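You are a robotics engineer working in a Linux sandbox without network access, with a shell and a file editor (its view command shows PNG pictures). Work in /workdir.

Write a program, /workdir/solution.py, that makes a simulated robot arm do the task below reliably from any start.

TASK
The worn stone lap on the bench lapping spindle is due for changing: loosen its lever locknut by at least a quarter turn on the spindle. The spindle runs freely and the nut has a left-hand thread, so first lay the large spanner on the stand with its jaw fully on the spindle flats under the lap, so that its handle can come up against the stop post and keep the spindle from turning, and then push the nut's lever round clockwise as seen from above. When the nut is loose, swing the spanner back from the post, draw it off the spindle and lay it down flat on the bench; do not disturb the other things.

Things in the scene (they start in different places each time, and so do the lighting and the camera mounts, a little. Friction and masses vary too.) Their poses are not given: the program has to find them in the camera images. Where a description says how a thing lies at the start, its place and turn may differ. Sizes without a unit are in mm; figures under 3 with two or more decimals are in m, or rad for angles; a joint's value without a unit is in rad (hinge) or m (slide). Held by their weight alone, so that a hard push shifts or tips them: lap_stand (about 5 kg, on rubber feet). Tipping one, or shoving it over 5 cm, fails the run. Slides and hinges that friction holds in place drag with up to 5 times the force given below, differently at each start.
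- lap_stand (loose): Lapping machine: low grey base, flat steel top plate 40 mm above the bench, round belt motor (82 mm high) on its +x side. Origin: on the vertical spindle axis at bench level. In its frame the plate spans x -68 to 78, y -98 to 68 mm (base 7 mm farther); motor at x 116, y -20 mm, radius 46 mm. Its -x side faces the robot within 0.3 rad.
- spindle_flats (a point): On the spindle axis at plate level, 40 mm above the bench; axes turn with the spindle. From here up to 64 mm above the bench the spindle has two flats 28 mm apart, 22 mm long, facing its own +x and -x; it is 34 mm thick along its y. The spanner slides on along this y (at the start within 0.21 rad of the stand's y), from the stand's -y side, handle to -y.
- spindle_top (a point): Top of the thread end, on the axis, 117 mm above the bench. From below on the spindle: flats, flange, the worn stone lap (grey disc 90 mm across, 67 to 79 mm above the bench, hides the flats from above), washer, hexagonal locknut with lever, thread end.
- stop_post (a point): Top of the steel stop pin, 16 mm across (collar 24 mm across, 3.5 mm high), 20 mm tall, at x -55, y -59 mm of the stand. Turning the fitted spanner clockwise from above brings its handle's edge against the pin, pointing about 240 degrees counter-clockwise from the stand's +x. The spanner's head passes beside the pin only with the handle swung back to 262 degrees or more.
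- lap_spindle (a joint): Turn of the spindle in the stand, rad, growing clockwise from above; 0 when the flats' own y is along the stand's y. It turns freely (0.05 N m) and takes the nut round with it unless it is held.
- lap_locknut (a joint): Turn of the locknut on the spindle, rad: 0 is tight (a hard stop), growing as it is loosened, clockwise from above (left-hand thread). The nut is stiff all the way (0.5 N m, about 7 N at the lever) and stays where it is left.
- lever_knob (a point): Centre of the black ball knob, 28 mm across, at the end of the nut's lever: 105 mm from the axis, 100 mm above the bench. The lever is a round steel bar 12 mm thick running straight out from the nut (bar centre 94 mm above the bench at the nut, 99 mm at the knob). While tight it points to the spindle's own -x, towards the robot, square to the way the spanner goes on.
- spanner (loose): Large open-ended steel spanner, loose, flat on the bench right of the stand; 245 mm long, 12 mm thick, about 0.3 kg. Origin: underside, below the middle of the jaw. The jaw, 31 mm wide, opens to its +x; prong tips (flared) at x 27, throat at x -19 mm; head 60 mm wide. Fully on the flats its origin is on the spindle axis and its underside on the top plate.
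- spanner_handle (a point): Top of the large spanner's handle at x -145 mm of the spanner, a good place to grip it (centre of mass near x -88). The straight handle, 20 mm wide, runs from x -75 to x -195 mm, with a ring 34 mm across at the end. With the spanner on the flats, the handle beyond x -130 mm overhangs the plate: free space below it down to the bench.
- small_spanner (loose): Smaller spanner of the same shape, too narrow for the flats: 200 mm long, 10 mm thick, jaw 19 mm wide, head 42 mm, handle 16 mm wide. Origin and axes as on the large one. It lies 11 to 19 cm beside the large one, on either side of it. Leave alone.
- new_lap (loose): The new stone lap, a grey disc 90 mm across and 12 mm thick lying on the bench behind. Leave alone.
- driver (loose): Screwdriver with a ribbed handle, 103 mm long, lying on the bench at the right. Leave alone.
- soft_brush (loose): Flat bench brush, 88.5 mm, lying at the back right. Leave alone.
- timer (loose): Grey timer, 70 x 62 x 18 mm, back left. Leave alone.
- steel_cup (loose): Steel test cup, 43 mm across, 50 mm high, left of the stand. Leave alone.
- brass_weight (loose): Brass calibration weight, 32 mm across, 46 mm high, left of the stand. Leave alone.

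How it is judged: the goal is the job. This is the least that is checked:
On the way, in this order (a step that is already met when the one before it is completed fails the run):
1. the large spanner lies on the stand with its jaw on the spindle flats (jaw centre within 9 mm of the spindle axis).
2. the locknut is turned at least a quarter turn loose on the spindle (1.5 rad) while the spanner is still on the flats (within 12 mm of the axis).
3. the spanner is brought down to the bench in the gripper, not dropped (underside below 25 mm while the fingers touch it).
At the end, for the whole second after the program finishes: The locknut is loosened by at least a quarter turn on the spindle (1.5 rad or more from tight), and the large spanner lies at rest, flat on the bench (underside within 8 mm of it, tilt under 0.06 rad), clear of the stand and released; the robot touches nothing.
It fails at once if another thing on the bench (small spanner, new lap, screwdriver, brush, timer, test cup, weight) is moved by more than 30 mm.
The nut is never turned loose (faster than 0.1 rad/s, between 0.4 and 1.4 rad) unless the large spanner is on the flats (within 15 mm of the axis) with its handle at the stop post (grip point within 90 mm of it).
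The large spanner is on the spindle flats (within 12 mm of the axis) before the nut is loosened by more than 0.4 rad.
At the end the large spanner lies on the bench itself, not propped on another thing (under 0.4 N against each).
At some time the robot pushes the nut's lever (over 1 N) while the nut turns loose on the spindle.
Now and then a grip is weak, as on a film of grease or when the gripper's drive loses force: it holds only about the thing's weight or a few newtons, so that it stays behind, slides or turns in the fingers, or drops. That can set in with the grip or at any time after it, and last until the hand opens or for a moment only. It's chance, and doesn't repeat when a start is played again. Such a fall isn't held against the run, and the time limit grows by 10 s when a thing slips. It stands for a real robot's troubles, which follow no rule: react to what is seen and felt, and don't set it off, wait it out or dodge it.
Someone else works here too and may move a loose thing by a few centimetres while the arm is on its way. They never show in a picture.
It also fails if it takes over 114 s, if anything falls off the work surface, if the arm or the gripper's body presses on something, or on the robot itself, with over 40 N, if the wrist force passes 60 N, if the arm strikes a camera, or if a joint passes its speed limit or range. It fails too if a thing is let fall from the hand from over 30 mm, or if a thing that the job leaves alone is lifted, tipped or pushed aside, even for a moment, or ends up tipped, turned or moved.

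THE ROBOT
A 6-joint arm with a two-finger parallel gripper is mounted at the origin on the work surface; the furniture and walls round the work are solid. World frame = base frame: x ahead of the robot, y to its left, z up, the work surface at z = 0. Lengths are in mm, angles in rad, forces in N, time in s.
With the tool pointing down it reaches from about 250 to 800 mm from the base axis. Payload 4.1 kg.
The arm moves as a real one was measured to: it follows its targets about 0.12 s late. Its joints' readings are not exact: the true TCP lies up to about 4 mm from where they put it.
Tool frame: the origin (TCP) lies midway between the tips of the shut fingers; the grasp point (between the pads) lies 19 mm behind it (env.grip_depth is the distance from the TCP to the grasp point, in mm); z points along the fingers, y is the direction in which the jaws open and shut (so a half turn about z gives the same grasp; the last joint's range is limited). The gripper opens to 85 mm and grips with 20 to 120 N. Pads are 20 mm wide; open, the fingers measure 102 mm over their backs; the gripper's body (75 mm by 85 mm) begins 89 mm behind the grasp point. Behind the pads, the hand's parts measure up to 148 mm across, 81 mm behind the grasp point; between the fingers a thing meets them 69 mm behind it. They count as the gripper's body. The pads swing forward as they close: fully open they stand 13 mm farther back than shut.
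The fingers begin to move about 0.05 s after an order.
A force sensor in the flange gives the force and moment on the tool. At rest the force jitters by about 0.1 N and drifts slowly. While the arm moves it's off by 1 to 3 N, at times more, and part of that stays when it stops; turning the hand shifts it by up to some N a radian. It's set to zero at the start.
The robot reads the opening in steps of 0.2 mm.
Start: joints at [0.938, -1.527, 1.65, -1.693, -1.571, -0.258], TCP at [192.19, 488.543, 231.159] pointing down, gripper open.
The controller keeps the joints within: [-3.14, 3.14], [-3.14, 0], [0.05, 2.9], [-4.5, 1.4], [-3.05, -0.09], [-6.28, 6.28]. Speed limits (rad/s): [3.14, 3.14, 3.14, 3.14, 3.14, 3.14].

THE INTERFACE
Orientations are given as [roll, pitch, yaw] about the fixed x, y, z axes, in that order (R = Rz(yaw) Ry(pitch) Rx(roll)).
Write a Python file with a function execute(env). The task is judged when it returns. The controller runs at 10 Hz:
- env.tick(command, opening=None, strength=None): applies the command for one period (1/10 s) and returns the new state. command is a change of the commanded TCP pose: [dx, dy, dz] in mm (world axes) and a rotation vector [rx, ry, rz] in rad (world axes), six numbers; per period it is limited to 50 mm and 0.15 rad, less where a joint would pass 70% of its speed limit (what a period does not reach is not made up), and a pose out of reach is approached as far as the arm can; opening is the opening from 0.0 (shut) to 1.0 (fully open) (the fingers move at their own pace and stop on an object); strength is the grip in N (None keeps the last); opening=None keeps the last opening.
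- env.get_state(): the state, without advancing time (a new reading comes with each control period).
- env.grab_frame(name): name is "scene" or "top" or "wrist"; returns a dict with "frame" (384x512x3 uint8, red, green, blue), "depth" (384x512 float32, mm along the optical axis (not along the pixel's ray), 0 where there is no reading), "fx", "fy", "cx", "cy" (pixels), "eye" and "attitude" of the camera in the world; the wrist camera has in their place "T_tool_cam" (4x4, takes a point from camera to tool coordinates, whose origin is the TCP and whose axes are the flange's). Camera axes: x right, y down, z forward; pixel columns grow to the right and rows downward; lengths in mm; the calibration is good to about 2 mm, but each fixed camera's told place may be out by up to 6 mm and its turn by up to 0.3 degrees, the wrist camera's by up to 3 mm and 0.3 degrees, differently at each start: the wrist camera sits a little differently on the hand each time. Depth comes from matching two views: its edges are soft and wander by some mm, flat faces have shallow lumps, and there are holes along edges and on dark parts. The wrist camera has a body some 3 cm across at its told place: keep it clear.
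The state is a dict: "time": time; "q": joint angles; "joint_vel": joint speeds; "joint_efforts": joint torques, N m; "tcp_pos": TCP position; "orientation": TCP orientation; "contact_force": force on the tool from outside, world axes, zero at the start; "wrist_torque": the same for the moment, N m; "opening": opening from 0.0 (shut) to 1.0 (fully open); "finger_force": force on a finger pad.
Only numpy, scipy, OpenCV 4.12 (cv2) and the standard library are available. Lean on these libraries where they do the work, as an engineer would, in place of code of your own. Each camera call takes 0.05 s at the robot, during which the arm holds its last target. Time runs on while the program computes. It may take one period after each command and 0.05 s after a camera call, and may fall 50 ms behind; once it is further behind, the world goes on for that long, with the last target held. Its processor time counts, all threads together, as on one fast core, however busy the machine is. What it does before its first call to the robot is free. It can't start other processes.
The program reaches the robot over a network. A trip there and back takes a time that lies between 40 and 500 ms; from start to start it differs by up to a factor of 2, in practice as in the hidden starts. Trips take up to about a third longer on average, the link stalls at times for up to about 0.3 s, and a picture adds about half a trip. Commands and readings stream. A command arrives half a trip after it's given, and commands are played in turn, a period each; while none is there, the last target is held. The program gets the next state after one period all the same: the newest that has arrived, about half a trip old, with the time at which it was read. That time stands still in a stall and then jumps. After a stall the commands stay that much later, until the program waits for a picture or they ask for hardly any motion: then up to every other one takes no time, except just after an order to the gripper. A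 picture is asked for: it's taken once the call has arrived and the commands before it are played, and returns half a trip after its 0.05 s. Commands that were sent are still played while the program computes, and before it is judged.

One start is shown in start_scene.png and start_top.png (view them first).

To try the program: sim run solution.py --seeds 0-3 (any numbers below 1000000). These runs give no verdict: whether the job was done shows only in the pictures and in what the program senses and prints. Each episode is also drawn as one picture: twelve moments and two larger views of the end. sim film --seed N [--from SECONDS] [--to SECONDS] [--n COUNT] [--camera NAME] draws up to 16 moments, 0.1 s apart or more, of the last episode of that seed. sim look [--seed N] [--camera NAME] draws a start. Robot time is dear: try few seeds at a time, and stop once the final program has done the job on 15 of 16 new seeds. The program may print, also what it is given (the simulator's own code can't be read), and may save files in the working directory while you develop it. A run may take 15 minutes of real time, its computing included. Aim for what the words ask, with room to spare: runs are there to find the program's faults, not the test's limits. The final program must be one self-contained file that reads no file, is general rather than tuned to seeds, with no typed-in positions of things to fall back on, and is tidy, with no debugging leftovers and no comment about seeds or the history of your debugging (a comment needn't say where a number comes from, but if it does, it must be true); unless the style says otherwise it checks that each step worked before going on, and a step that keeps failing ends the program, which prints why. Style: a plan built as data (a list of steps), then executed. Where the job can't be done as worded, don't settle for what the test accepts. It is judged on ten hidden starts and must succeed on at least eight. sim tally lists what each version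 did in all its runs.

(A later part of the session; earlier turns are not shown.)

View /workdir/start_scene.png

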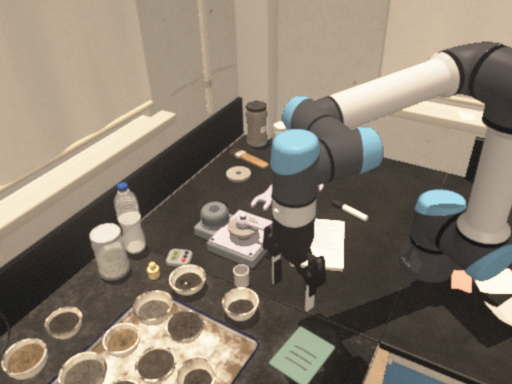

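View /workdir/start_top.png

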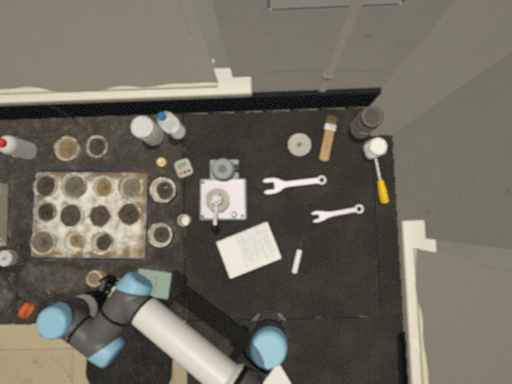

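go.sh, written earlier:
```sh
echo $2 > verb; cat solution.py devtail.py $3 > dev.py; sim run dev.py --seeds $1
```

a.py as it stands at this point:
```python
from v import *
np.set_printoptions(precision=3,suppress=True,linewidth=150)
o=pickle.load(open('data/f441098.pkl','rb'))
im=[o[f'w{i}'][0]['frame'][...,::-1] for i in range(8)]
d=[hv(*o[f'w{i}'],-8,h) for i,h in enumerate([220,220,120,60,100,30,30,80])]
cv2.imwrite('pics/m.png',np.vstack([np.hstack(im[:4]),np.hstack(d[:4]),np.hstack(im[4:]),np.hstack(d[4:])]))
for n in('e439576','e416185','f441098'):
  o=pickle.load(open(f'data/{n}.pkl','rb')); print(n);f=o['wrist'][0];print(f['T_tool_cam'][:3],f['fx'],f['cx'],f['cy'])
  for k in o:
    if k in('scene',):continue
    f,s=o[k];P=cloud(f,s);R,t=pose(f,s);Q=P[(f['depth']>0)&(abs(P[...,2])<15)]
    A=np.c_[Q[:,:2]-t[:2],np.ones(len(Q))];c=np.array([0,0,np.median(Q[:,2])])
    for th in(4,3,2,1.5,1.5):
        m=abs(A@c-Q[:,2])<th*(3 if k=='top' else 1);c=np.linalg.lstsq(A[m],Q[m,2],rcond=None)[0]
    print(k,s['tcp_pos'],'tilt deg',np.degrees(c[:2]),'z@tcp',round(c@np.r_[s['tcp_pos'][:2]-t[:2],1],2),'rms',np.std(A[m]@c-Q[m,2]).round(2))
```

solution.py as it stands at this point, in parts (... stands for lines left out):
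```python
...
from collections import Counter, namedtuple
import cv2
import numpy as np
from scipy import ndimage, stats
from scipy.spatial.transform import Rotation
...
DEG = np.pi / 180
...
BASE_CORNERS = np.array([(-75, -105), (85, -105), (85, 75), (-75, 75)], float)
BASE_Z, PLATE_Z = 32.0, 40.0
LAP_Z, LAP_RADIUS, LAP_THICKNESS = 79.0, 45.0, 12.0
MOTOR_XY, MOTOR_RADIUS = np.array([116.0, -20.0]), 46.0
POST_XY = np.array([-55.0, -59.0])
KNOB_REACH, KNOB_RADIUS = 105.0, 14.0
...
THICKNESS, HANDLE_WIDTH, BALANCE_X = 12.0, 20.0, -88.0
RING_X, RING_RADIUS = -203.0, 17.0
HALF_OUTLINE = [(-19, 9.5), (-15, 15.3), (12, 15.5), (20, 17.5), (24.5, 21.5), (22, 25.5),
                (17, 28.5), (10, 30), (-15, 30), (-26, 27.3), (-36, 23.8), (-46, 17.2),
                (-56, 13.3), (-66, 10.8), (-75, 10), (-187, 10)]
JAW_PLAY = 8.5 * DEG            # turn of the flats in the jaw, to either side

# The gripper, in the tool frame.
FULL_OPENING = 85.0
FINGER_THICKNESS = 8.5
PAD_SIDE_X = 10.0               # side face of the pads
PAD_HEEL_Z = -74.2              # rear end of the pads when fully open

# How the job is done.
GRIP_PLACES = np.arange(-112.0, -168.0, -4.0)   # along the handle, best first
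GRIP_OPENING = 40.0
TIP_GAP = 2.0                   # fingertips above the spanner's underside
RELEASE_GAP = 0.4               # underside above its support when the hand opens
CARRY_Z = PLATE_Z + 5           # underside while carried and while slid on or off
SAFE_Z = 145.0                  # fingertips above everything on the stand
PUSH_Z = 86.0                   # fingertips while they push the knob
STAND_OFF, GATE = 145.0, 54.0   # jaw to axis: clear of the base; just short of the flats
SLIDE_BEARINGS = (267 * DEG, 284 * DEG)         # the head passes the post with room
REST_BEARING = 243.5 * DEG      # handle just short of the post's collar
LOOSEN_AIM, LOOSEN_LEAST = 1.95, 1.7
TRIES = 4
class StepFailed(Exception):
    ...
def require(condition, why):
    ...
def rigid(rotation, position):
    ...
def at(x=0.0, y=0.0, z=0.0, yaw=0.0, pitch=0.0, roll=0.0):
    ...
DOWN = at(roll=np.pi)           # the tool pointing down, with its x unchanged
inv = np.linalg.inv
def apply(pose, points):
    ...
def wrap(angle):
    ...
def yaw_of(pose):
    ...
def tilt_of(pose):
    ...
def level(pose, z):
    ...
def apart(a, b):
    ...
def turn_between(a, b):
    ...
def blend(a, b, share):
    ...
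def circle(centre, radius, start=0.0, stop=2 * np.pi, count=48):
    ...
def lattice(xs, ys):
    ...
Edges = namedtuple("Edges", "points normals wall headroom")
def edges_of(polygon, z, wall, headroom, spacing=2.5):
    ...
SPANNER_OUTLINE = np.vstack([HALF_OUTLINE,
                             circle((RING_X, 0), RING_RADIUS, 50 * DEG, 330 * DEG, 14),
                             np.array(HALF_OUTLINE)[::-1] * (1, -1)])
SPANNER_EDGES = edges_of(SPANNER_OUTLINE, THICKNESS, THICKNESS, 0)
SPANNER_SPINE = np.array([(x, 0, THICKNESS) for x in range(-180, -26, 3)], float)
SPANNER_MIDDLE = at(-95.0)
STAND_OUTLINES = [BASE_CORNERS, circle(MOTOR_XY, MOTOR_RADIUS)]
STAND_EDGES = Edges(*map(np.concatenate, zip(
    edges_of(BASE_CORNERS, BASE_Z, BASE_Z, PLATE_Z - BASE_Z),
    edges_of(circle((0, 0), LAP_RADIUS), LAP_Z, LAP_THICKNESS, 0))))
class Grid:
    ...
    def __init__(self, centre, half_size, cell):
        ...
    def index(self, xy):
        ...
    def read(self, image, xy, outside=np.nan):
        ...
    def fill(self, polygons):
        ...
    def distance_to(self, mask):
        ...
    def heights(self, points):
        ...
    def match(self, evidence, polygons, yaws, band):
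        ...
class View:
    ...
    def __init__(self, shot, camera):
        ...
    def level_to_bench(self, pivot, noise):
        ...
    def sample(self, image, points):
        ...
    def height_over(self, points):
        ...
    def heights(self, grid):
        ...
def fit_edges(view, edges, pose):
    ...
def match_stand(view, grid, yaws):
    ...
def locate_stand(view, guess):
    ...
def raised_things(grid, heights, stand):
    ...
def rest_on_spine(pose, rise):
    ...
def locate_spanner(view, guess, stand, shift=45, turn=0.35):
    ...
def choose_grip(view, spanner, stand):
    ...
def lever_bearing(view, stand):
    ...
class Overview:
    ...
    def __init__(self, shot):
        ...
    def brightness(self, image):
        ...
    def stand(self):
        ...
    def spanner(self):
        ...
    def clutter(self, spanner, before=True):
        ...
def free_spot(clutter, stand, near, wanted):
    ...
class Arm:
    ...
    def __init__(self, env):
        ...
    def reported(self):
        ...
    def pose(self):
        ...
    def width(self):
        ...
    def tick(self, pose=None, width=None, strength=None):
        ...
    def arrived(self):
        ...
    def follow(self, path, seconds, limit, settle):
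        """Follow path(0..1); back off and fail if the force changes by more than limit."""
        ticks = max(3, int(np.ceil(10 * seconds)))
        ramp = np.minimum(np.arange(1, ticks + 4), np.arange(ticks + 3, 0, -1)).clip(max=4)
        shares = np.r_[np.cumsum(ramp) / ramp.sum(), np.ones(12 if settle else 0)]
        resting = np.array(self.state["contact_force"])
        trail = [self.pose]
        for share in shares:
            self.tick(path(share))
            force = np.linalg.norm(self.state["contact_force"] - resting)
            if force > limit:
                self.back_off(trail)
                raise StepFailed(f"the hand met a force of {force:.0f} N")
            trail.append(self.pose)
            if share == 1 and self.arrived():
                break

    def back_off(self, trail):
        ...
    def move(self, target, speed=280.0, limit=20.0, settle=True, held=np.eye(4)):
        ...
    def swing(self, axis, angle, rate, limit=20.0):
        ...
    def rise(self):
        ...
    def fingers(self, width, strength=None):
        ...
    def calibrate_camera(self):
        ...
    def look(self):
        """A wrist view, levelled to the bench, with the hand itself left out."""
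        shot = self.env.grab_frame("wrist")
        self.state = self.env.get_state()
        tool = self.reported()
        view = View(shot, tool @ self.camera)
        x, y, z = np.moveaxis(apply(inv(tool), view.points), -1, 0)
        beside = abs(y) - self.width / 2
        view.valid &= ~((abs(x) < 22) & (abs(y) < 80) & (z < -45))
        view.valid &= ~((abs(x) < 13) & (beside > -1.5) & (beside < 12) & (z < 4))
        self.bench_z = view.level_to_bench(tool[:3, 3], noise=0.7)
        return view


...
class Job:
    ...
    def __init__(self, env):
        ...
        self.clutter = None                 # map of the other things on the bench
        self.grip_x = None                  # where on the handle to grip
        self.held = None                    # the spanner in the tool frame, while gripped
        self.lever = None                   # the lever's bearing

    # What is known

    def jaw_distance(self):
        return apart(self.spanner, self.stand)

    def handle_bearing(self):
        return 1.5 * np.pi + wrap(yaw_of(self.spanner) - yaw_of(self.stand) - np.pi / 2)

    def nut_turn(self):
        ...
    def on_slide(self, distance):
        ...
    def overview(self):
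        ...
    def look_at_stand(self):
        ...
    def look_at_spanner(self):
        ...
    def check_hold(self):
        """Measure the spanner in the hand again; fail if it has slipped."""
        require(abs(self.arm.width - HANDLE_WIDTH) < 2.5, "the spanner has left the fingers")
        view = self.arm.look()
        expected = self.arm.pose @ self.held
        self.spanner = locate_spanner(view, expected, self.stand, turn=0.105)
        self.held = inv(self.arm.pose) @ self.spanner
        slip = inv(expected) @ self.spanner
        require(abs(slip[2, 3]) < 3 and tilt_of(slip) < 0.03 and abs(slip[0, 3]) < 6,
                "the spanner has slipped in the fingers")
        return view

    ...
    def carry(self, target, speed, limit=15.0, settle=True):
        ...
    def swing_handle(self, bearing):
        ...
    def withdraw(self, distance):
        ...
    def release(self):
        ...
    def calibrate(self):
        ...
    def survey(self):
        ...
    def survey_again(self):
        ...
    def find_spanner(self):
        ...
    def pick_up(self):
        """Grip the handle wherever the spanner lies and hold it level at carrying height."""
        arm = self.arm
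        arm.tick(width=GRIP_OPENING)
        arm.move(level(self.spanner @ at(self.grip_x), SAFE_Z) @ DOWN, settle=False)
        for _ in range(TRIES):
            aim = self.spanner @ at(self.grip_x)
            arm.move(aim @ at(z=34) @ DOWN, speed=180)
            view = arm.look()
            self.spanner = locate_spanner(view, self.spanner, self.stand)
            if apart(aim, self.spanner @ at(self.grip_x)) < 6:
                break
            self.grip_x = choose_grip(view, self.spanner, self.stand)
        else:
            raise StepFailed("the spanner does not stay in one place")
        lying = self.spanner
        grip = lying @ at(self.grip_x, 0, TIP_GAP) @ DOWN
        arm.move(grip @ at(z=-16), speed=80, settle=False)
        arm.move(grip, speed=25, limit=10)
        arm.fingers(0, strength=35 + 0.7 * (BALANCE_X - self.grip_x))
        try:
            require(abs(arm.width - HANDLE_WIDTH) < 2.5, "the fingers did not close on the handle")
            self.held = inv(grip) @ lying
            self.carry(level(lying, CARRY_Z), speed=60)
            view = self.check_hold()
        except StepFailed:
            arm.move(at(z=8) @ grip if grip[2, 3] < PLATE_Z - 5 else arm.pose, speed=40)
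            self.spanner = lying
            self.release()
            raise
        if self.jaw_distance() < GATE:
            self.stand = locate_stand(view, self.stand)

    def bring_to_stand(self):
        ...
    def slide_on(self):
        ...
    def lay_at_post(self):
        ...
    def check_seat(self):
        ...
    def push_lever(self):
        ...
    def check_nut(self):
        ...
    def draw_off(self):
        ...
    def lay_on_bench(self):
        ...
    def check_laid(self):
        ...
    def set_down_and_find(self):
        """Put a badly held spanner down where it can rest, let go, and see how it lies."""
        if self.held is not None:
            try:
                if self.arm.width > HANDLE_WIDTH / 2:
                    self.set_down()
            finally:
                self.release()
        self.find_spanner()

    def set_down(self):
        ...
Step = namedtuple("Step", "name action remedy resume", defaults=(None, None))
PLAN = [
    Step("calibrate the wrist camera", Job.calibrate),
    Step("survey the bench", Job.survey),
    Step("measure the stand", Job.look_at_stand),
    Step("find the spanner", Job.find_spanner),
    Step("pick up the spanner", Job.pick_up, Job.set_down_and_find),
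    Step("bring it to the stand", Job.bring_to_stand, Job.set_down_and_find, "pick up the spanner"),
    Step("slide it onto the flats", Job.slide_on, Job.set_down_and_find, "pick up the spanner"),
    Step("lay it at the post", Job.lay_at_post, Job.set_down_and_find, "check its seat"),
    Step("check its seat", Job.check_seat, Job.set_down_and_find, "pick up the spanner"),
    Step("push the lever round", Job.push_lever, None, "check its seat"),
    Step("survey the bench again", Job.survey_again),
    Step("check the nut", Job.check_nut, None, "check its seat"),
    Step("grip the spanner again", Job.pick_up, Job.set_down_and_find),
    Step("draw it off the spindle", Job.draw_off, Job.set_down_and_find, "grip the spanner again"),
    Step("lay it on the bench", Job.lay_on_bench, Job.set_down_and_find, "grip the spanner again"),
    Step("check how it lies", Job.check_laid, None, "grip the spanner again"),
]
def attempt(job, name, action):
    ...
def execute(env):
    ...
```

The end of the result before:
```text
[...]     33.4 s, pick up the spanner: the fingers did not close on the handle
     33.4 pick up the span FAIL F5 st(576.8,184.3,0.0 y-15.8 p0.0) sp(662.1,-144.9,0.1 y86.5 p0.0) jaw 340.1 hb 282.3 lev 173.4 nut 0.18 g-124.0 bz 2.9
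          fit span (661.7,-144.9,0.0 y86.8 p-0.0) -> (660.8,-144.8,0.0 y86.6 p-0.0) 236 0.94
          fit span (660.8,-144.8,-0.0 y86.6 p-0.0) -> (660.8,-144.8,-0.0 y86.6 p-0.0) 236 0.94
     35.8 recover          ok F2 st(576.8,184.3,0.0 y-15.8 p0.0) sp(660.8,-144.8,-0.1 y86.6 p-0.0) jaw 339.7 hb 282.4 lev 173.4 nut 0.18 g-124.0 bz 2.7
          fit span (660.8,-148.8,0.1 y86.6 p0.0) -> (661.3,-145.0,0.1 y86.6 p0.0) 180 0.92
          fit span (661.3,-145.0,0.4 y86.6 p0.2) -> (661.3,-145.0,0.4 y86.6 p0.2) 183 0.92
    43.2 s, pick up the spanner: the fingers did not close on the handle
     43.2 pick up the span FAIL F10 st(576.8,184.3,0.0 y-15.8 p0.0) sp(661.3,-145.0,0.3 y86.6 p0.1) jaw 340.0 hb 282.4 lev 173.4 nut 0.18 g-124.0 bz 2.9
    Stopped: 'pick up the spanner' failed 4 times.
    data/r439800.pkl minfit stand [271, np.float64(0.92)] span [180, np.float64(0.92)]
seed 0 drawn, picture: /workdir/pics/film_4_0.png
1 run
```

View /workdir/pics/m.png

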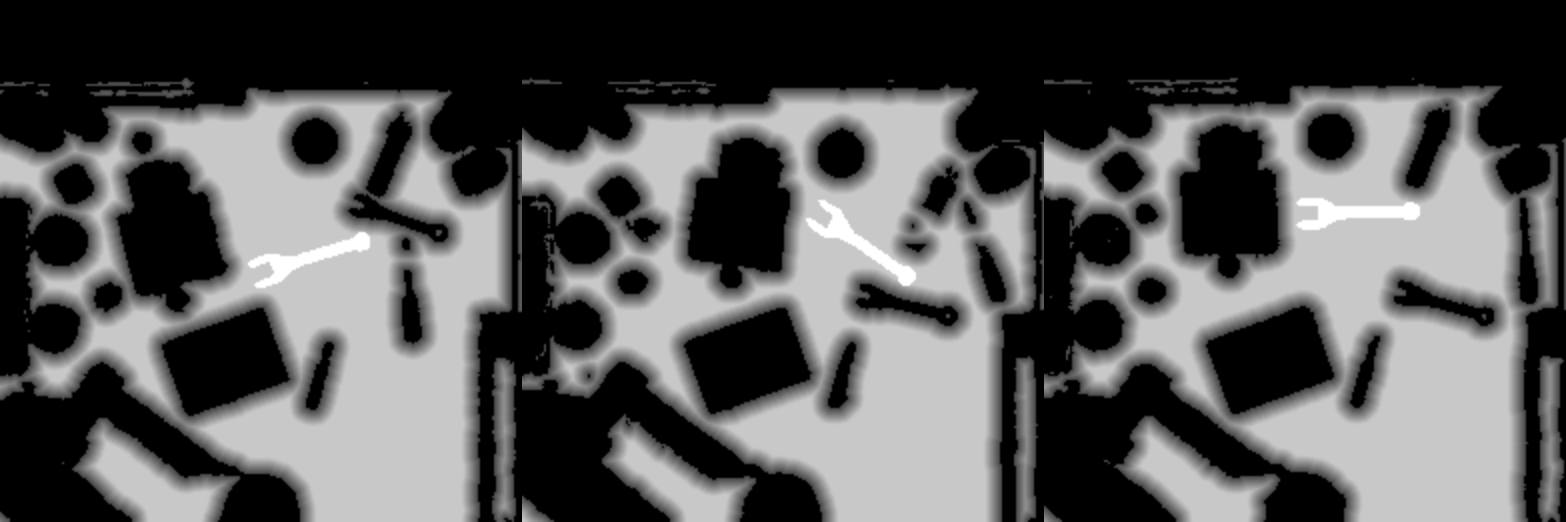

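```bash
cd /workdir; cat > t.py <<'E'
import pickle,sys,numpy as np
np.set_printoptions(suppress=True,linewidth=170)
L=pickle.load(open(sys.argv[1],'rb'))
for t in [t for t in L['ticks'] if float(sys.argv[2])<=t['time']<=float(sys.argv[3])][::int(sys.argv[4])]: print(round(t['time'],2),t['tcp_pos'].round(1),t['contact_force'].round(1),t['wrist_torque'].round(2),round(t['opening']*85,1),round(t['finger_force'],1))
E
cat > sh.py <<'E'
import pickle,sys,numpy as np,cv2
L=pickle.load(open(sys.argv[1],'rb'));im=[]
for n,f,s in L['shots']:
    if float(sys.argv[2])<=s['time']<=float(sys.argv[3]):
        a=f['frame'][...,::-1].copy();cv2.putText(a,f"{s['time']:.1f}",(5,25),0,.8,(0,255,0),2);im.append(a)
while len(im)%4: im.append(im[0]*0)
cv2.imwrite('pics/m.png',np.vstack([np.hstack(im[i:i+4]) for i in range(0,len(im),4)]))
E
python3 t.py data/r439800.pkl 0 13.6 1
```

```text
0.72 [192.2 488.6 231.2] [0.  0.  0.1] [ 0. -0.  0.] 84.9 0.0
0.83 [192.2 488.5 231.2] [ 0.  -0.1  0.2] [-0.01 -0.01 -0.  ] 84.9 0.0
0.93 [192.3 488.5 231.2] [-0.5  0.4 -0.4] [0.05 0.07 0.  ] 84.9 0.0
1.03 [194.8 486.  230.7] [-0.6  1.4  0.6] [ 0.1   0.1  -0.01] 84.9 0.0
1.16 [204.2 477.1 229.1] [-0.5  0.7  0.2] [0.09 0.11 0.01] 84.9 0.0
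1.23 [213.1 468.6 227.6] [ 0.8 -0.2 -0.7] [-0.05 -0.08 -0.  ] 84.9 0.0
1.36 [231.6 451.  224.4] [ 0.3  2.3 -1.1] [ 0.06  0.03 -0.  ] 84.9 0.0
1.46 [250.  433.4 221.2] [ 1.7 -0.8 -1.1] [-0.02 -0.05 -0.01] 84.9 0.0
1.55 [267.4 416.6 218.2] [ 1.9  0.2 -0.1] [-0.03 -0.07 -0.02] 84.9 0.0
1.64 [284.9 399.8 215.2] [ 3.6 -1.   1.6] [-0.06 -0.11 -0.02] 84.9 0.0
1.75 [305.6 379.9 211.6] [ 2.9 -0.5 -1.1] [-0.06 -0.09 -0.03] 84.9 0.0
1.85 [324.7 361.5 208.3] [ 4.5 -2.4 -0.7] [-0.09 -0.13 -0.03] 84.9 0.0
1.95 [343.8 343.2 205.1] [ 5.5 -2.3 -0.9] [-0.09 -0.13 -0.04] 84.9 0.0
2.06 [364.1 323.5 201.5] [ 4.3 -3.6 -0.4] [-0.16 -0.15 -0.03] 84.9 0.0
2.13 [377.6 310.5 199.1] [ 4.  -3.1  0.3] [-0.11 -0.14 -0.04] 84.9 0.0
2.24 [397.9 291.  195.7] [ 5.  -5.1  0.2] [-0.16 -0.15 -0.05] 84.9 0.0
2.35 [418.4 271.2 192.1] [ 5.7 -6.3 -1. ] [-0.31 -0.27 -0.06] 84.9 0.0
2.44 [434.9 255.4 189.3] [ 4.6 -4.5 -1.4] [-0.19 -0.15 -0.06] 84.9 0.0
2.54 [453.6 237.3 186.1] [ 2.9 -6.5 -0.1] [-0.22 -0.15 -0.07] 84.9 0.0
2.63 [471.  220.6 183.1] [ 4.8 -7.4 -0.2] [-0.26 -0.17 -0.08] 84.9 0.0
2.76 [492.6 199.6 179.3] [ 6.2 -6.9 -1.5] [-0.36 -0.24 -0.09] 84.9 0.0
2.86 [505.1 187.3 177. ] [ 4.5 -9.1 -0. ] [-0.37 -0.22 -0.09] 84.9 0.0
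2.95 [512.5 180.  175.7] [ 5.  -8.7  0.5] [-0.37 -0.22 -0.08] 84.9 0.0
3.05 [516.  176.5 175.1] [ 5.1 -9.  -0.5] [-0.35 -0.2  -0.09] 84.9 0.0
3.16 [516.8 175.9 175. ] [ 4.4 -8.8 -1.1] [-0.33 -0.16 -0.09] 84.9 0.0
3.58 [516.9 175.8 175. ] [ 4.5 -9.  -0.4] [-0.32 -0.14 -0.1 ] 84.9 0.0
3.67 [516.9 175.8 175. ] [ 4.5 -8.5 -0.6] [-0.32 -0.14 -0.09] 84.9 0.0
3.77 [516.9 175.8 175. ] [ 4.3 -8.5 -0.4] [-0.26 -0.12 -0.1 ] 84.9 0.0
3.88 [518.2 172.2 175. ] [ 4.4 -7.9 -0.4] [-0.2  -0.09 -0.09] 84.9 0.0
3.98 [521.5 163.3 174.8] [ 3.2 -6.8  0.5] [-0.16 -0.09 -0.09] 84.9 0.0
4.09 [527.3 147.5 174.5] [ 4.2 -7.  -0.1] [-0.16 -0.09 -0.09] 84.9 0.0
4.19 [534.3 128.2 174.1] [ 5.2 -8.1 -0.2] [-0.24 -0.13 -0.07] 84.9 0.0
4.28 [540.8 110.4 173.8] [ 4.9 -6.2  0.6] [-0.19 -0.14 -0.07] 84.9 0.0
4.39 [550.4  83.7 173.2] [ 4.  -5.2 -0.6] [-0.29 -0.17 -0.06] 84.9 0.0
4.47 [556.4  67.2 172.9] [ 4.6 -3.7 -1. ] [-0.16 -0.16 -0.07] 84.9 0.0
4.58 [565.4  42.2 172.4] [ 4.6 -3.8 -1.2] [-0.16 -0.15 -0.06] 84.9 0.0
4.68 [574.6  16.7 172. ] [ 3.7 -5.8  0.6] [-0.16 -0.14 -0.05] 84.9 0.0
4.79 [583.8  -8.8 171.5] [ 3.2 -2.8 -1. ] [-0.11 -0.11 -0.03] 84.9 0.0
4.88 [591.6 -30.4 171. ] [ 4.2 -2.9  0.6] [-0.08 -0.12 -0.03] 84.9 0.0
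4.99 [600.8 -56.  170.6] [ 4.3 -1.3  0.1] [-0.06 -0.08 -0.03] 84.9 0.0
5.09 [609.3 -79.6 170.1] [ 1.6 -0.8 -1.7] [-0.06 -0.07 -0.02] 84.9 0.0
5.18 [ 617.1 -101.2  169.7] [ 1.4 -2.6 -1. ] [-0.06 -0.03 -0.  ] 84.9 0.0
5.28 [ 625.6 -124.8  169.3] [ 2.  -0.9 -0.9] [-0.03 -0.03 -0.01] 84.9 0.0
5.35 [ 631.2 -140.5  169. ] [1.  0.1 1.3] [-0.02 -0.01 -0.  ] 84.9 0.0
5.48 [ 642.6 -171.9  168.4] [-0.6 -0.8 -0.3] [-0.03 -0.01 -0.01] 84.9 0.0
5.58 [ 650.1 -193.3  167.9] [-1.7 -0.2  0.5] [-0.08  0.02  0.01] 84.9 0.0
5.69 [ 656.2 -210.5  167.4] [-1.2 -0.3  0.7] [-0.12  0.02  0.01] 84.9 0.0
5.79 [ 659.6 -220.4  167.2] [-1.2 -0.9  0.2] [-0.1   0.03 -0.  ] 84.9 0.0
5.89 [ 661.  -224.3  167. ] [-1.7 -0.4  0. ] [-0.07  0.04 -0.  ] 84.9 0.0
5.98 [ 661.3 -225.   167.1] [-2.   0.2  0. ] [-0.02  0.08  0.01] 84.9 0.0
6.52 [ 661.4 -225.1  167.2] [-1.9  0.4 -0.4] [-0.01  0.07  0.01] 84.9 0.0
6.62 [ 661.4 -225.1  167.2] [-2.1  0.5 -0.4] [-0.01  0.07  0.01] 83.6 0.0
6.72 [ 661.4 -225.2  167.1] [-1.4  0.9 -0.2] [ 0.05  0.05 -0.  ] 69.2 0.0
6.82 [ 661.1 -227.3  166.3] [-2.1  0.9 -0.5] [0.06 0.07 0.  ] 55.4 0.0
6.92 [ 660.4 -232.6  163.9] [-2.8  1.   0.7] [0.05 0.09 0.  ] 41.0 0.0
7.02 [ 659.3 -241.   160.2] [-2.1  0.5 -0. ] [0.02 0.08 0.  ] 40.1 0.0
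7.12 [ 657.8 -251.5  155.5] [-2.3  1.   0.5] [-0.03  0.09 -0.  ] 40.1 0.0
7.21 [ 656.6 -259.8  151.7] [-2.3  0.5 -0.4] [-0.06  0.08  0.  ] 40.1 0.0
7.33 [ 655.7 -266.5  148.6] [-1.8 -0.4 -0.1] [-0.11  0.1   0.02] 40.1 0.0
7.42 [ 655.5 -268.4  145.5] [-2.5  0.3  0.1] [-0.04  0.09  0.01] 40.1 0.0
7.49 [ 655.5 -268.7  141.9] [-2.1  0.8  1.2] [-0.01  0.08 -0.01] 40.1 0.0
7.61 [ 655.6 -268.8  131.5] [-2.3  0.4  0.1] [-0.01  0.09  0.01] 40.1 0.0
7.72 [ 655.6 -268.8  115.7] [-2.8  0.8 -0.6] [-0.01  0.08  0.01] 40.1 0.0
7.82 [ 655.5 -268.8  101.6] [-1.9  0.3 -0.5] [-0.05  0.09  0.01] 40.1 0.0
7.89 [ 655.5 -268.8   90.5] [-1.5  0.8  0.6] [-0.02  0.09  0.01] 40.1 0.0
8.02 [ 655.5 -268.8   71.1] [-2.3 -0.3 -0. ] [-0.02  0.07  0.01] 40.1 0.0
8.12 [ 655.4 -268.7   57. ] [-2.7  0.3  0.1] [-0.03  0.09  0.01] 40.1 0.0
8.22 [ 655.3 -268.6   45.8] [-2.8  0.4  0.5] [-0.01  0.1   0.01] 40.1 0.0
8.3 [ 655.3 -268.6   40.7] [-1.9  0.  -0. ] [-0.01  0.1   0.  ] 40.1 0.0
8.41 [ 655.3 -268.6   37.3] [-2.7  0.1  0. ] [-0.02  0.1   0.01] 40.1 0.0
8.52 [ 655.4 -268.7   36.9] [-2.4  0.1  0.1] [-0.02  0.09  0.01] 40.1 0.0
8.98 [ 655.4 -268.7   36.8] [-2.4  0.1  0.4] [-0.01  0.09  0.01] 40.1 0.0
9.09 [ 655.4 -268.7   36.7] [-2.6  0.2  0.6] [-0.02  0.1   0.01] 40.1 0.0
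9.17 [ 655.5 -268.7   36.1] [-2.1  0.3  0.5] [-0.01  0.09  0.01] 40.1 0.0
9.28 [ 655.5 -268.7   33.9] [-2.1  0.1  1. ] [-0.02  0.1  -0.01] 40.1 0.0
9.39 [ 655.6 -268.7   30.4] [-2.6  0.5  0.2] [-0.01  0.08  0.01] 40.1 0.0
9.45 [ 655.7 -268.7   28.2] [-2.4  0.2  0.2] [-0.02  0.09  0.01] 40.1 0.0
9.59 [ 655.7 -268.6   23.5] [-2.   0.   0.3] [-0.02  0.1   0.01] 40.1 0.0
9.68 [ 655.8 -268.6   21.9] [-2.4 -0.9  0.5] [-0.04  0.09  0.01] 40.1 0.0
9.77 [ 655.8 -268.6   20.9] [-2.7 -0.3  0.3] [-0.03  0.1   0.01] 40.1 0.0
9.89 [ 655.9 -268.7   19.7] [-2.7 -0.6  0.6] [-0.03  0.1   0.01] 40.1 0.0
9.97 [ 655.9 -268.7   18.6] [-2.8 -0.5  0.7] [-0.04  0.1   0.01] 40.1 0.0
10.09 [ 655.9 -268.7   16.3] [-2.2  0.5  0.6] [-0.01  0.09  0.  ] 40.1 0.0
10.18 [ 655.9 -268.7   14.3] [-1.9  0.5  0. ] [-0.01  0.08  0.  ] 40.1 0.0
10.28 [ 655.9 -268.7   12. ] [-1.9 -0.2 -0. ] [-0.04  0.09  0.01] 40.1 0.0
10.38 [ 655.9 -268.7    9.9] [-2.1  0.1  0.3] [-0.01  0.09  0.  ] 40.1 0.0
10.48 [ 655.8 -268.7    7.7] [-1.8  0.7  0. ] [ 0.01  0.09 -0.  ] 40.1 0.0
10.59 [ 655.8 -268.7    6.1] [-2.   0.6  0.3] [-0.   0.1  0. ] 40.1 0.0
10.68 [ 655.8 -268.7    5.3] [-1.7  0.3  0.5] [-0.01  0.09  0.01] 40.1 0.0
10.79 [ 655.8 -268.7    5. ] [-2.3  0.1  0.4] [-0.01  0.09  0.  ] 40.1 0.0
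10.87 [ 655.8 -268.7    4.9] [-2.1  0.4  0.6] [-0.    0.09  0.  ] 40.1 0.0
10.97 [ 655.8 -268.7    4.9] [-2.3  0.4  0.6] [-0.   0.1  0. ] 29.1 0.0
11.07 [ 656.1 -268.8    5.4] [-3.4  0.6 -0.1] [ 0.01  0.2  -0.01] 14.9 61.2
11.18 [ 656.1 -268.8    5.4] [-3.   0.7  4.3] [ 0.19  0.22 -0.01] 14.9 61.7
11.28 [ 656.1 -268.8    5.4] [-2.7  0.7  4.3] [ 0.2   0.22 -0.01] 14.9 61.7
11.38 [ 656.1 -268.8    5.4] [-3.1  0.8  4.4] [ 0.2   0.22 -0.01] 14.9 61.7
11.49 [ 656.1 -268.8    5.4] [-2.7  0.7  3.8] [ 0.13  0.13 -0.01] 14.9 61.6
11.57 [ 656.  -268.8    5.5] [-1.6 -0.1 -0.6] [-0.11 -0.18 -0.03] 14.9 61.2
11.69 [ 655.7 -268.6    6. ] [-2.4  0.  -2.9] [-0.07  0.03 -0.01] 14.9 61.0
11.76 [ 655.6 -268.6    6.9] [-2.2 -0.1 -3.6] [-0.15  0.09  0.01] 14.9 60.9
11.88 [ 655.6 -268.6    9. ] [-2.1 -0.1 -4.6] [-0.17  0.07  0.01] 14.9 60.9
11.98 [ 655.6 -268.6   10.9] [-1.5  0.1 -4.2] [-0.17  0.07  0.  ] 14.9 60.9
12.07 [ 655.6 -268.6   11.9] [-1.9  0.3 -4.5] [-0.16  0.07  0.  ] 14.9 60.9
12.19 [ 655.6 -268.6   12.4] [-1.9  0.1 -4.6] [-0.17  0.07  0.  ] 14.9 60.9
12.28 [ 655.6 -268.6   12.5] [-2.   0.  -4.5] [-0.15  0.08  0.  ] 14.9 60.9
12.39 [ 655.6 -268.6   12.5] [-1.8  0.3 -4.4] [-0.16  0.07  0.01] 14.9 60.9
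12.49 [ 655.6 -268.6   12.5] [-2.   0.4 -4.1] [-0.15  0.08  0.  ] 14.9 60.9
12.57 [ 655.6 -268.6   12.5] [-2.   0.2 -4.2] [-0.16  0.07 -0.  ] 14.9 60.9
12.67 [ 655.6 -268.6   12.5] [-2.3  0.1 -4.4] [-0.16  0.07  0.01] 14.9 60.9
12.78 [ 655.6 -268.6   12.5] [-2.1  0.3 -4.3] [-0.16  0.08  0.  ] 14.9 60.9
12.88 [ 655.6 -268.6   12.5] [-2.   0.4 -4.3] [-0.16  0.08  0.  ] 14.9 60.9
12.95 [ 655.6 -268.6   12.5] [-2.2  0.3 -4.6] [-0.16  0.08  0.  ] 14.9 60.9
13.08 [ 655.6 -268.6   12.5] [-2.   0.3 -4.3] [-0.16  0.08  0.01] 14.9 60.9
13.18 [ 655.6 -268.6   12.5] [-2.   0.3 -4.5] [-0.15  0.07  0.  ] 14.9 60.9
13.28 [ 655.6 -268.6   12.5] [-2.1  0.1 -4.3] [-0.16  0.08  0.01] 14.9 60.9
13.39 [ 655.8 -268.7   12.8] [-1.8  0.3 -0.2] [-0.01  0.08  0.01] 28.4 0.0
13.49 [ 655.9 -268.7   12.9] [-2.7  0.7 -0.4] [0.  0.1 0. ] 39.9 0.0
13.58 [ 655.9 -268.7   12.9] [-2.5  0.8 -0.3] [-0.    0.09  0.01] 40.1 0.0
```

```bash
cd /workdir; cat > ed.py <<'E'
s=open('solution.py').read()
def rep(a,b,n=1):
    global s
    assert s.count(a)==n,(a,s.count(a))
    s=s.replace(a,b); open('solution.py','w').write(s)
E
python3 - <<'E'
from ed import rep
rep('abs(self.arm.width - HANDLE_WIDTH) < 2.5','self.gripping()')
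rep('abs(arm.width - HANDLE_WIDTH) < 2.5','self.gripping()')
rep('self.arm.width > HANDLE_WIDTH / 2','self.gripping()')
rep('''    def jaw_distance(self):''','''    def gripping(self):
        """The fingers flex under load, so they read less than the handle's width."""
        return 0.35 * HANDLE_WIDTH < self.arm.width < HANDLE_WIDTH + 3

    def jaw_distance(self):''')
rep('35 + 0.7 * (','30 + 0.55 * (')
rep('''            if force > limit:''','''            turned = np.linalg.norm(turn_between(trail[0], self.pose))
            if force > limit + FORCE_DRIFT * turned:''')
rep('''
# How the job''','''FORCE_DRIFT = 6.0               # N by which the force reading may shift per rad of turn

# How the job''')
rep('limit=42','limit=38')
rep('(beside < 12)','(beside < 14)')
E
sh go.sh 0 2
```

```text
seed 0: ran (103.46 s, 2.95 s of it while the program computed)
  peaks (forces smoothed over 0.04 s; joint_speed as a share of its limit): {'wrist_N': 5.71, 'joint_speed': 0.53}
  printed:
      0.0 calibrate the wr ok F0 stNone spNone 
      0.0 survey the bench ok F0 st(580.0,184.0,0.0 y-12.6 p-0.0) sp(668.8,-145.4,0.0 y84.7 p0.0) 
          fit stand (574.0,187.0,0.0 y-14.3 p-0.0) -> (576.8,184.3,0.0 y-15.9 p0.0) 269 0.91
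      3.4 measure the stan ok F11 st(576.8,184.3,0.0 y-15.9 p0.0) sp(668.8,-145.4,0.0 y84.7 p0.0) jaw 342.3 hb 280.6 lev 173.5 nut 0.15 gNone bz 2.2
          fit span (663.0,-145.1,0.0 y87.0 p-0.0) -> (663.4,-144.7,0.0 y86.3 p-0.0) 235 0.93
          fit span (663.4,-144.7,0.1 y86.3 p-0.0) -> (663.4,-144.7,0.1 y86.3 p-0.0) 235 0.93
      6.3 find the spanner ok F11 st(576.8,184.3,0.0 y-15.9 p0.0) sp(663.4,-144.7,0.1 y86.3 p-0.0) jaw 340.3 hb 282.2 lev 173.5 nut 0.18 g-124.0 bz 2.8
          fit span (663.4,-148.7,0.0 y86.3 p0.0) -> (663.9,-145.0,0.0 y86.3 p0.0) 180 0.91
          fit span (663.9,-145.0,0.3 y86.3 p0.2) -> (663.8,-145.0,0.3 y86.3 p0.2) 183 0.92
          fit span (662.5,-158.9,42.5 y88.3 p-0.8) -> (663.3,-144.9,42.5 y86.3 p-0.8) 120 0.98
          fit span (663.3,-144.9,42.6 y86.3 p-0.6) -> (663.3,-144.8,42.6 y86.3 p-0.6) 120 0.98
     13.9 pick up the span ok F5 st(576.8,184.3,0.0 y-15.9 p0.0) sp(663.3,-144.8,42.6 y86.3 p-0.6) jaw 340.3 hb 282.2 lev 173.5 nut 0.18 g-124.0 bz 2.9
          fit span (524.7,30.2,45.7 y73.1 p-0.3) -> (529.8,47.1,45.7 y71.1 p-0.3) 119 0.98
          fit span (529.8,47.1,45.6 y71.1 p-0.3) -> (529.8,47.1,45.6 y71.1 p-0.3) 119 0.98
     16.8 bring it to the  ok F2 st(576.8,184.3,0.0 y-15.9 p0.0) sp(529.8,47.1,45.6 y71.1 p-0.3) jaw 145.1 hb 267.1 lev 173.5 nut -0.09 g-124.0 bz 2.1
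          fit span (558.2,132.3,44.6 y73.1 p-0.2) -> (559.1,133.1,44.6 y71.1 p-0.2) 118 0.97
          fit span (559.1,133.1,44.5 y71.1 p-0.2) -> (559.1,133.1,44.5 y71.1 p-0.2) 118 0.97
          fit stand (576.8,181.3,0.0 y-15.9 p-0.0) -> (577.0,183.1,0.0 y-15.9 p0.0) 68 0.78
          fit span (571.8,174.1,45.0 y73.1 p0.0) -> (577.2,183.6,45.0 y71.1 p0.0) 68 0.94
          fit span (577.2,183.6,45.1 y71.1 p0.1) -> (577.2,183.7,45.1 y71.1 p0.1) 69 0.96
          fit stand (577.0,183.1,0.0 y-15.9 p-0.0) -> (577.2,183.9,0.0 y-15.8 p0.0) 136 0.86
     25.1 slide it onto th ok F2 st(577.2,183.9,0.0 y-15.8 p0.0) sp(577.2,183.7,45.0 y71.1 p0.1) jaw 0.3 hb 266.9 lev 173.5 nut -0.09 g-124.0 bz 2.3
          fit span (572.6,181.9,44.8 y49.7 p-0.2) -> (576.6,183.4,44.8 y47.8 p-0.2) 66 0.94
          fit span (576.6,183.4,45.1 y47.8 p-0.0) -> (576.7,183.5,45.1 y47.8 p-0.0) 67 0.94
     29.3 lay it at the po ok F6 st(577.2,183.9,0.0 y-15.8 p0.0) sp(576.7,183.5,40.4 y47.8 p0.0) jaw 0.7 hb 243.7 lev 173.5 nut -0.49 g-124.0 bz 2.2
          fit stand (577.2,186.9,0.0 y-14.1 p-0.0) -> (576.7,184.5,0.0 y-15.8 p0.0) 261 0.92
          fit span (574.7,179.5,44.3 y47.8 p2.3) -> (575.6,183.8,44.3 y48.7 p2.3) 145 1.0
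          fit span (575.6,183.8,43.9 y48.7 p2.0) -> (575.8,184.0,43.9 y48.7 p2.0) 145 1.0
    32.6 s, check its seat: the spanner is not seated on the flats
     32.6 check its seat   FAIL F9 st(576.7,184.5,0.0 y-15.8 p0.0) sp(575.8,184.0,44.1 y48.7 p2.1) jaw 1.0 hb 244.5 lev 165.4 nut -0.34 g-112.0 bz 2.2
          fit span (571.5,178.4,44.5 y49.0 p2.5) -> (574.9,182.5,44.5 y48.7 p2.5) 141 0.98
          fit span (574.9,182.5,45.0 y48.7 p2.5) -> (575.1,182.6,45.0 y48.7 p2.5) 141 0.98
     35.1 recover          ok F10 st(576.7,184.5,0.0 y-15.8 p0.0) sp(575.1,182.6,45.0 y48.7 p2.5) jaw 2.5 hb 244.5 lev 165.4 nut -0.34 g-148.0 bz 2.2
          fit span (575.1,180.7,44.5 y48.7 p2.3) -> (576.1,182.3,44.5 y48.7 p2.3) 150 1.0
          fit span (576.1,182.3,44.7 y48.7 p2.4) -> (576.1,182.3,44.7 y48.7 p2.4) 150 1.0
          fit span (569.5,178.4,44.3 y50.7 p2.3) -> (576.6,183.0,44.3 y48.6 p2.3) 90 0.96
          fit span (576.6,183.0,44.2 y48.6 p2.1) -> (576.9,183.2,44.2 y48.5 p2.1) 92 0.98
    42.7 s, pick up the spanner: the spanner has slipped in the fingers
     42.7 pick up the span FAIL F6 st(576.7,184.5,0.0 y-15.8 p0.0) sp(576.1,182.3,44.7 y48.7 p2.4) jaw 2.3 hb 244.4 lev 165.4 nut -0.34 g-148.0 bz 2.1
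          fit span (571.7,178.7,44.7 y49.0 p2.5) -> (575.5,182.9,44.7 y48.7 p2.5) 141 0.99
          fit span (575.5,182.9,44.6 y48.7 p2.3) -> (575.8,183.2,44.6 y48.7 p2.3) 140 0.98
     45.0 recover          ok F2 st(576.7,184.5,0.0 y-15.8 p0.0) sp(575.8,183.2,45.0 y48.7 p2.5) jaw 1.6 hb 244.4 lev 165.4 nut -0.34 g-148.0 bz 2.2
          fit span (573.8,179.3,44.4 y48.7 p2.3) -> (576.2,182.6,44.4 y48.7 p2.3) 149 0.99
          fit span (576.2,182.6,44.8 y48.7 p2.5) -> (576.1,182.5,44.8 y48.7 p2.5) 149 0.99
          fit span (571.6,180.7,44.5 y50.7 p0.1) -> (576.9,183.6,44.5 y48.7 p0.1) 83 0.97
          fit span (576.9,183.6,44.2 y48.7 p-0.0) -> (577.0,183.6,44.2 y48.7 p-0.0) 84 0.98
          fit stand (576.7,181.5,0.0 y-15.8 p-0.0) -> (577.6,184.3,0.0 y-15.7 p0.0) 96 0.98
     51.3 pick up the span ok F8 st(577.6,184.3,0.0 y-15.7 p0.0) sp(577.0,183.6,44.1 y48.7 p-0.1) jaw 0.9 hb 244.3 lev 165.4 nut -0.34 g-148.0 bz 2.1
     51.3 bring it to the  ok F0 st(577.6,184.3,0.0 y-15.7 p0.0) sp(577.0,183.6,44.1 y48.7 p-0.1) jaw 0.9 hb 244.3 lev 165.4 nut -0.34 g-148.0 bz 2.1
          fit span (571.1,180.4,43.9 y50.7 p-0.4) -> (577.5,184.1,43.9 y48.6 p-0.4) 84 0.98
          fit span (577.5,184.1,43.7 y48.6 p-0.5) -> (577.6,184.1,43.7 y48.6 p-0.5) 84 0.98
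          fit stand (574.6,184.3,0.0 y-15.7 p-0.0) -> (577.7,184.3,0.0 y-15.8 p0.0) 98 0.98
     52.8 slide it onto th ok F2 st(577.7,184.3,0.0 y-15.8 p0.0) sp(577.6,184.1,43.7 y48.6 p-0.5) jaw 0.3 hb 244.4 lev 165.4 nut -0.34 g-148.0 bz 2.1
          fit span (573.1,182.3,43.8 y49.7 p-0.4) -> (577.5,184.4,43.8 y47.9 p-0.4) 84 0.97
          fit span (577.5,184.4,43.8 y47.9 p-0.4) -> (577.5,184.4,43.8 y47.9 p-0.4) 84 0.97
     55.4 lay it at the po ok F5 st(577.7,184.3,0.0 y-15.8 p0.0) sp(577.5,184.4,40.4 y47.9 p0.0) jaw 0.2 hb 243.7 lev 165.4 nut -0.35 g-148.0 bz 2.1
          fit stand (574.7,187.3,0.0 y-14.1 p-0.0) -> (576.7,184.4,0.0 y-15.8 p0.0) 263 0.93
          fit span (571.0,182.6,43.5 y49.9 p1.8) -> (576.3,184.3,43.5 y48.8 p1.8) 144 0.99
          fit span (576.3,184.3,43.9 y48.8 p2.0) -> (576.2,184.2,43.9 y48.8 p2.0) 144 0.99
    58.6 s, check its seat: the spanner is not seated on the flats
     58.6 check its seat   FAIL F10 st(576.7,184.4,0.0 y-15.8 p0.0) sp(576.2,184.2,43.8 y48.8 p2.0) jaw 0.5 hb 244.6 lev 165.5 nut -0.34 g-148.0 bz 2.2
          fit span (571.9,178.6,43.5 y49.1 p1.9) -> (575.8,183.3,43.5 y48.8 p1.9) 141 0.99
          fit span (575.8,183.3,43.4 y48.8 p1.8) -> (576.0,183.6,43.4 y48.8 p1.8) 140 0.99
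     61.1 recover          ok F9 st(576.7,184.4,0.0 y-15.8 p0.0) sp(576.0,183.6,43.4 y48.8 p1.8) jaw 1.1 hb 244.6 lev 165.5 nut -0.34 g-144.0 bz 2.2
          fit span (574.0,179.6,43.7 y48.8 p1.9) -> (576.4,183.0,43.7 y48.8 p1.9) 146 0.99
          fit span (576.4,183.0,44.0 y48.8 p2.0) -> (576.4,183.0,44.0 y48.8 p2.0) 146 0.99
          fit span (573.8,183.2,43.5 y50.8 p-0.3) -> (577.2,183.9,43.5 y48.8 p-0.3) 80 0.94
          fit span (577.2,183.9,43.5 y48.8 p-0.4) -> (577.2,183.8,43.5 y48.7 p-0.4) 80 0.94
          fit stand (576.7,181.4,0.0 y-15.8 p-0.0) -> (577.5,184.2,0.0 y-15.8 p0.0) 106 0.98
     67.2 pick up the span ok F9 st(577.5,184.2,0.0 y-15.8 p0.0) sp(577.2,183.8,43.5 y48.7 p-0.4) jaw 0.5 hb 244.5 lev 165.5 nut -0.34 g-144.0 bz 2.1
     67.2 bring it to the  ok F0 st(577.5,184.2,0.0 y-15.8 p0.0) sp(577.2,183.8,43.5 y48.7 p-0.4) jaw 0.5 hb 244.5 lev 165.5 nut -0.34 g-144.0 bz 2.1
          fit span (571.0,178.4,43.8 y50.7 p-0.4) -> (577.5,184.2,43.8 y48.7 p-0.4) 80 0.95
          fit span (577.5,184.2,43.7 y48.7 p-0.5) -> (577.5,184.1,43.7 y48.7 p-0.5) 80 0.95
          fit stand (577.5,181.2,0.0 y-15.8 p-0.0) -> (577.6,184.1,0.0 y-15.7 p0.0) 106 0.98
     69.4 slide it onto th ok F2 st(577.6,184.1,0.0 y-15.7 p0.0) sp(577.5,184.1,43.7 y48.7 p-0.5) jaw 0.0 hb 244.4 lev 165.5 nut -0.34 g-144.0 bz 2.1
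          fit span (573.0,182.3,43.5 y49.8 p-0.5) -> (577.5,184.1,43.5 y47.8 p-0.5) 81 0.95
          fit span (577.5,184.1,43.4 y47.8 p-0.5) -> (577.5,184.0,43.4 y47.8 p-0.5) 81 0.95
     71.9 lay it at the po ok F4 st(577.6,184.1,0.0 y-15.7 p0.0) sp(577.5,184.0,40.4 y47.8 p0.0) jaw 0.1 hb 243.5 lev 165.5 nut -0.36 g-144.0 bz 2.1
          fit stand (574.6,187.1,0.0 y-13.9 p-0.0) -> (576.7,184.4,0.0 y-15.8 p0.0) 261 0.92
          fit span (575.5,180.0,43.0 y47.8 p1.6) -> (576.7,184.0,43.0 y48.5 p1.6) 140 0.97
          fit span (576.7,184.0,43.8 y48.5 p1.9) -> (576.6,183.9,43.8 y48.5 p1.9) 140 0.97
    75.0 s, check its seat: the spanner is not seated on the flats
     75.0 check its seat   FAIL F9 st(576.7,184.4,0.0 y-15.8 p0.0) sp(576.6,183.9,43.7 y48.5 p1.9) jaw 0.5 hb 244.3 lev 165.4 nut -0.34 g-112.0 bz 2.2
          fit span (572.3,178.2,43.3 y48.8 p1.7) -> (575.9,183.2,43.3 y48.6 p1.7) 138 0.97
          fit span (575.9,183.2,43.0 y48.6 p1.5) -> (576.2,183.5,43.0 y48.6 p1.5) 138 0.97
     77.4 recover          ok F10 st(576.7,184.4,0.0 y-15.8 p0.0) sp(576.2,183.5,43.1 y48.6 p1.5) jaw 1.1 hb 244.4 lev 165.4 nut -0.34 g-148.0 bz 2.2
          fit span (574.2,179.5,43.3 y48.6 p1.7) -> (576.8,183.2,43.3 y48.7 p1.7) 146 0.99
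          fit span (576.8,183.2,43.8 y48.7 p1.9) -> (576.7,183.1,43.8 y48.7 p1.9) 146 0.99
          fit span (570.1,177.3,43.2 y50.7 p1.7) -> (577.1,183.7,43.2 y48.7 p1.7) 92 0.97
          fit span (577.1,183.7,43.6 y48.7 p1.7) -> (577.2,183.9,43.6 y48.7 p1.7) 91 0.97
          fit stand (576.7,181.4,0.0 y-15.8 p-0.0) -> (577.6,184.2,0.0 y-15.7 p0.0) 96 0.96
     83.8 pick up the span ok F6 st(577.6,184.2,0.0 y-15.7 p0.0) sp(577.2,183.9,43.5 y48.7 p1.7) jaw 0.5 hb 244.4 lev 165.4 nut -0.34 g-148.0 bz 2.1
     83.8 bring it to the  ok F0 st(577.6,184.2,0.0 y-15.7 p0.0) sp(577.2,183.9,43.5 y48.7 p1.7) jaw 0.5 hb 244.4 lev 165.4 nut -0.34 g-148.0 bz 2.1
    84.6 s, slide it onto the flats: the spanner has left the fingers
     84.6 slide it onto th FAIL F2 st(577.6,184.2,0.0 y-15.7 p0.0) sp(577.6,184.2,45.0 y48.7 p0.0) jaw 0.0 hb 244.4 lev 165.4 nut -0.34 g-148.0 bz 2.1
          fit span (573.3,180.5,43.5 y49.0 p1.8) -> (576.0,183.6,43.5 y48.8 p1.8) 139 0.98
          fit span (576.0,183.6,43.6 y48.8 p1.9) -> (576.0,183.6,43.6 y48.8 p1.9) 139 0.98
     87.5 recover          ok F2 st(577.6,184.2,0.0 y-15.7 p0.0) sp(576.0,183.6,43.6 y48.8 p1.9) jaw 1.8 hb 244.5 lev 165.4 nut -0.34 g-152.0 bz 2.2
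          fit span (576.0,181.6,43.4 y48.8 p1.7) -> (576.8,183.3,43.4 y48.7 p1.7) 147 0.99
          fit span (576.8,183.3,43.9 y48.7 p1.9) -> (576.7,183.2,43.9 y48.7 p1.9) 147 0.99
          fit span (572.2,179.4,43.5 y50.8 p-0.3) -> (577.3,184.0,43.5 y48.7 p-0.3) 89 0.97
          fit span (577.3,184.0,43.5 y48.7 p-0.2) -> (577.2,184.0,43.5 y48.7 p-0.2) 89 0.97
          fit stand (577.6,181.2,0.0 y-15.7 p-0.0) -> (578.1,184.2,0.0 y-15.8 p0.0) 85 0.98
     93.8 pick up the span ok F6 st(578.1,184.2,0.0 y-15.8 p0.0) sp(577.2,184.0,43.5 y48.7 p-0.2) jaw 0.9 hb 244.6 lev 165.4 nut -0.34 g-152.0 bz 2.1
     93.8 bring it to the  ok F0 st(578.1,184.2,0.0 y-15.8 p0.0) sp(577.2,184.0,43.5 y48.7 p-0.2) jaw 0.9 hb 244.6 lev 165.4 nut -0.34 g-152.0 bz 2.1
          fit span (574.1,178.2,43.2 y48.7 p-0.7) -> (577.5,184.0,43.2 y48.8 p-0.7) 89 0.96
          fit span (577.5,184.0,43.1 y48.8 p-0.7) -> (577.6,184.0,43.1 y48.8 p-0.7) 89 0.96
          fit stand (578.1,181.2,0.0 y-15.8 p-0.0) -> (578.1,184.3,0.0 y-15.8 p0.0) 86 0.98
     96.0 slide it onto th ok F2 st(578.1,184.3,0.0 y-15.8 p0.0) sp(577.6,184.0,43.2 y48.8 p-0.7) jaw 0.6 hb 244.6 lev 165.4 nut -0.34 g-152.0 bz 2.1
          fit span (569.1,178.2,43.4 y49.7 p-0.6) -> (577.7,184.3,43.4 y47.8 p-0.6) 87 0.96
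          fit span (577.7,184.3,43.5 y47.8 p-0.6) -> (577.7,184.3,43.5 y47.8 p-0.6) 87 0.96
     98.5 lay it at the po ok F4 st(578.1,184.3,0.0 y-15.8 p0.0) sp(577.7,184.3,40.4 y47.8 p0.0) jaw 0.5 hb 243.6 lev 165.4 nut -0.35 g-152.0 bz 2.1
          fit stand (575.1,187.3,0.0 y-14.1 p-0.0) -> (576.8,184.4,-0.0 y-15.9 p0.0) 262 0.93
          fit span (573.7,178.3,42.9 y47.8 p1.6) -> (576.6,184.6,42.9 y48.6 p1.6) 141 0.99
          fit span (576.6,184.6,43.6 y48.6 p1.8) -> (576.5,184.5,43.6 y48.6 p1.8) 141 0.98
    101.6 s, check its seat: the spanner is not seated on the flats
    101.6 check its seat   FAIL F9 st(576.8,184.4,-0.0 y-15.9 p0.0) sp(576.5,184.5,43.6 y48.6 p1.8) jaw 0.3 hb 244.5 lev 165.4 nut -0.34 g-112.0 bz 2.2
    Stopped: 'check its seat' failed 4 times.
    data/r439800.pkl minfit stand [68, np.float64(0.78)] span [66, np.float64(0.91)]
seed 0 drawn, picture: /workdir/pics/film_5_0.png
1 run
```

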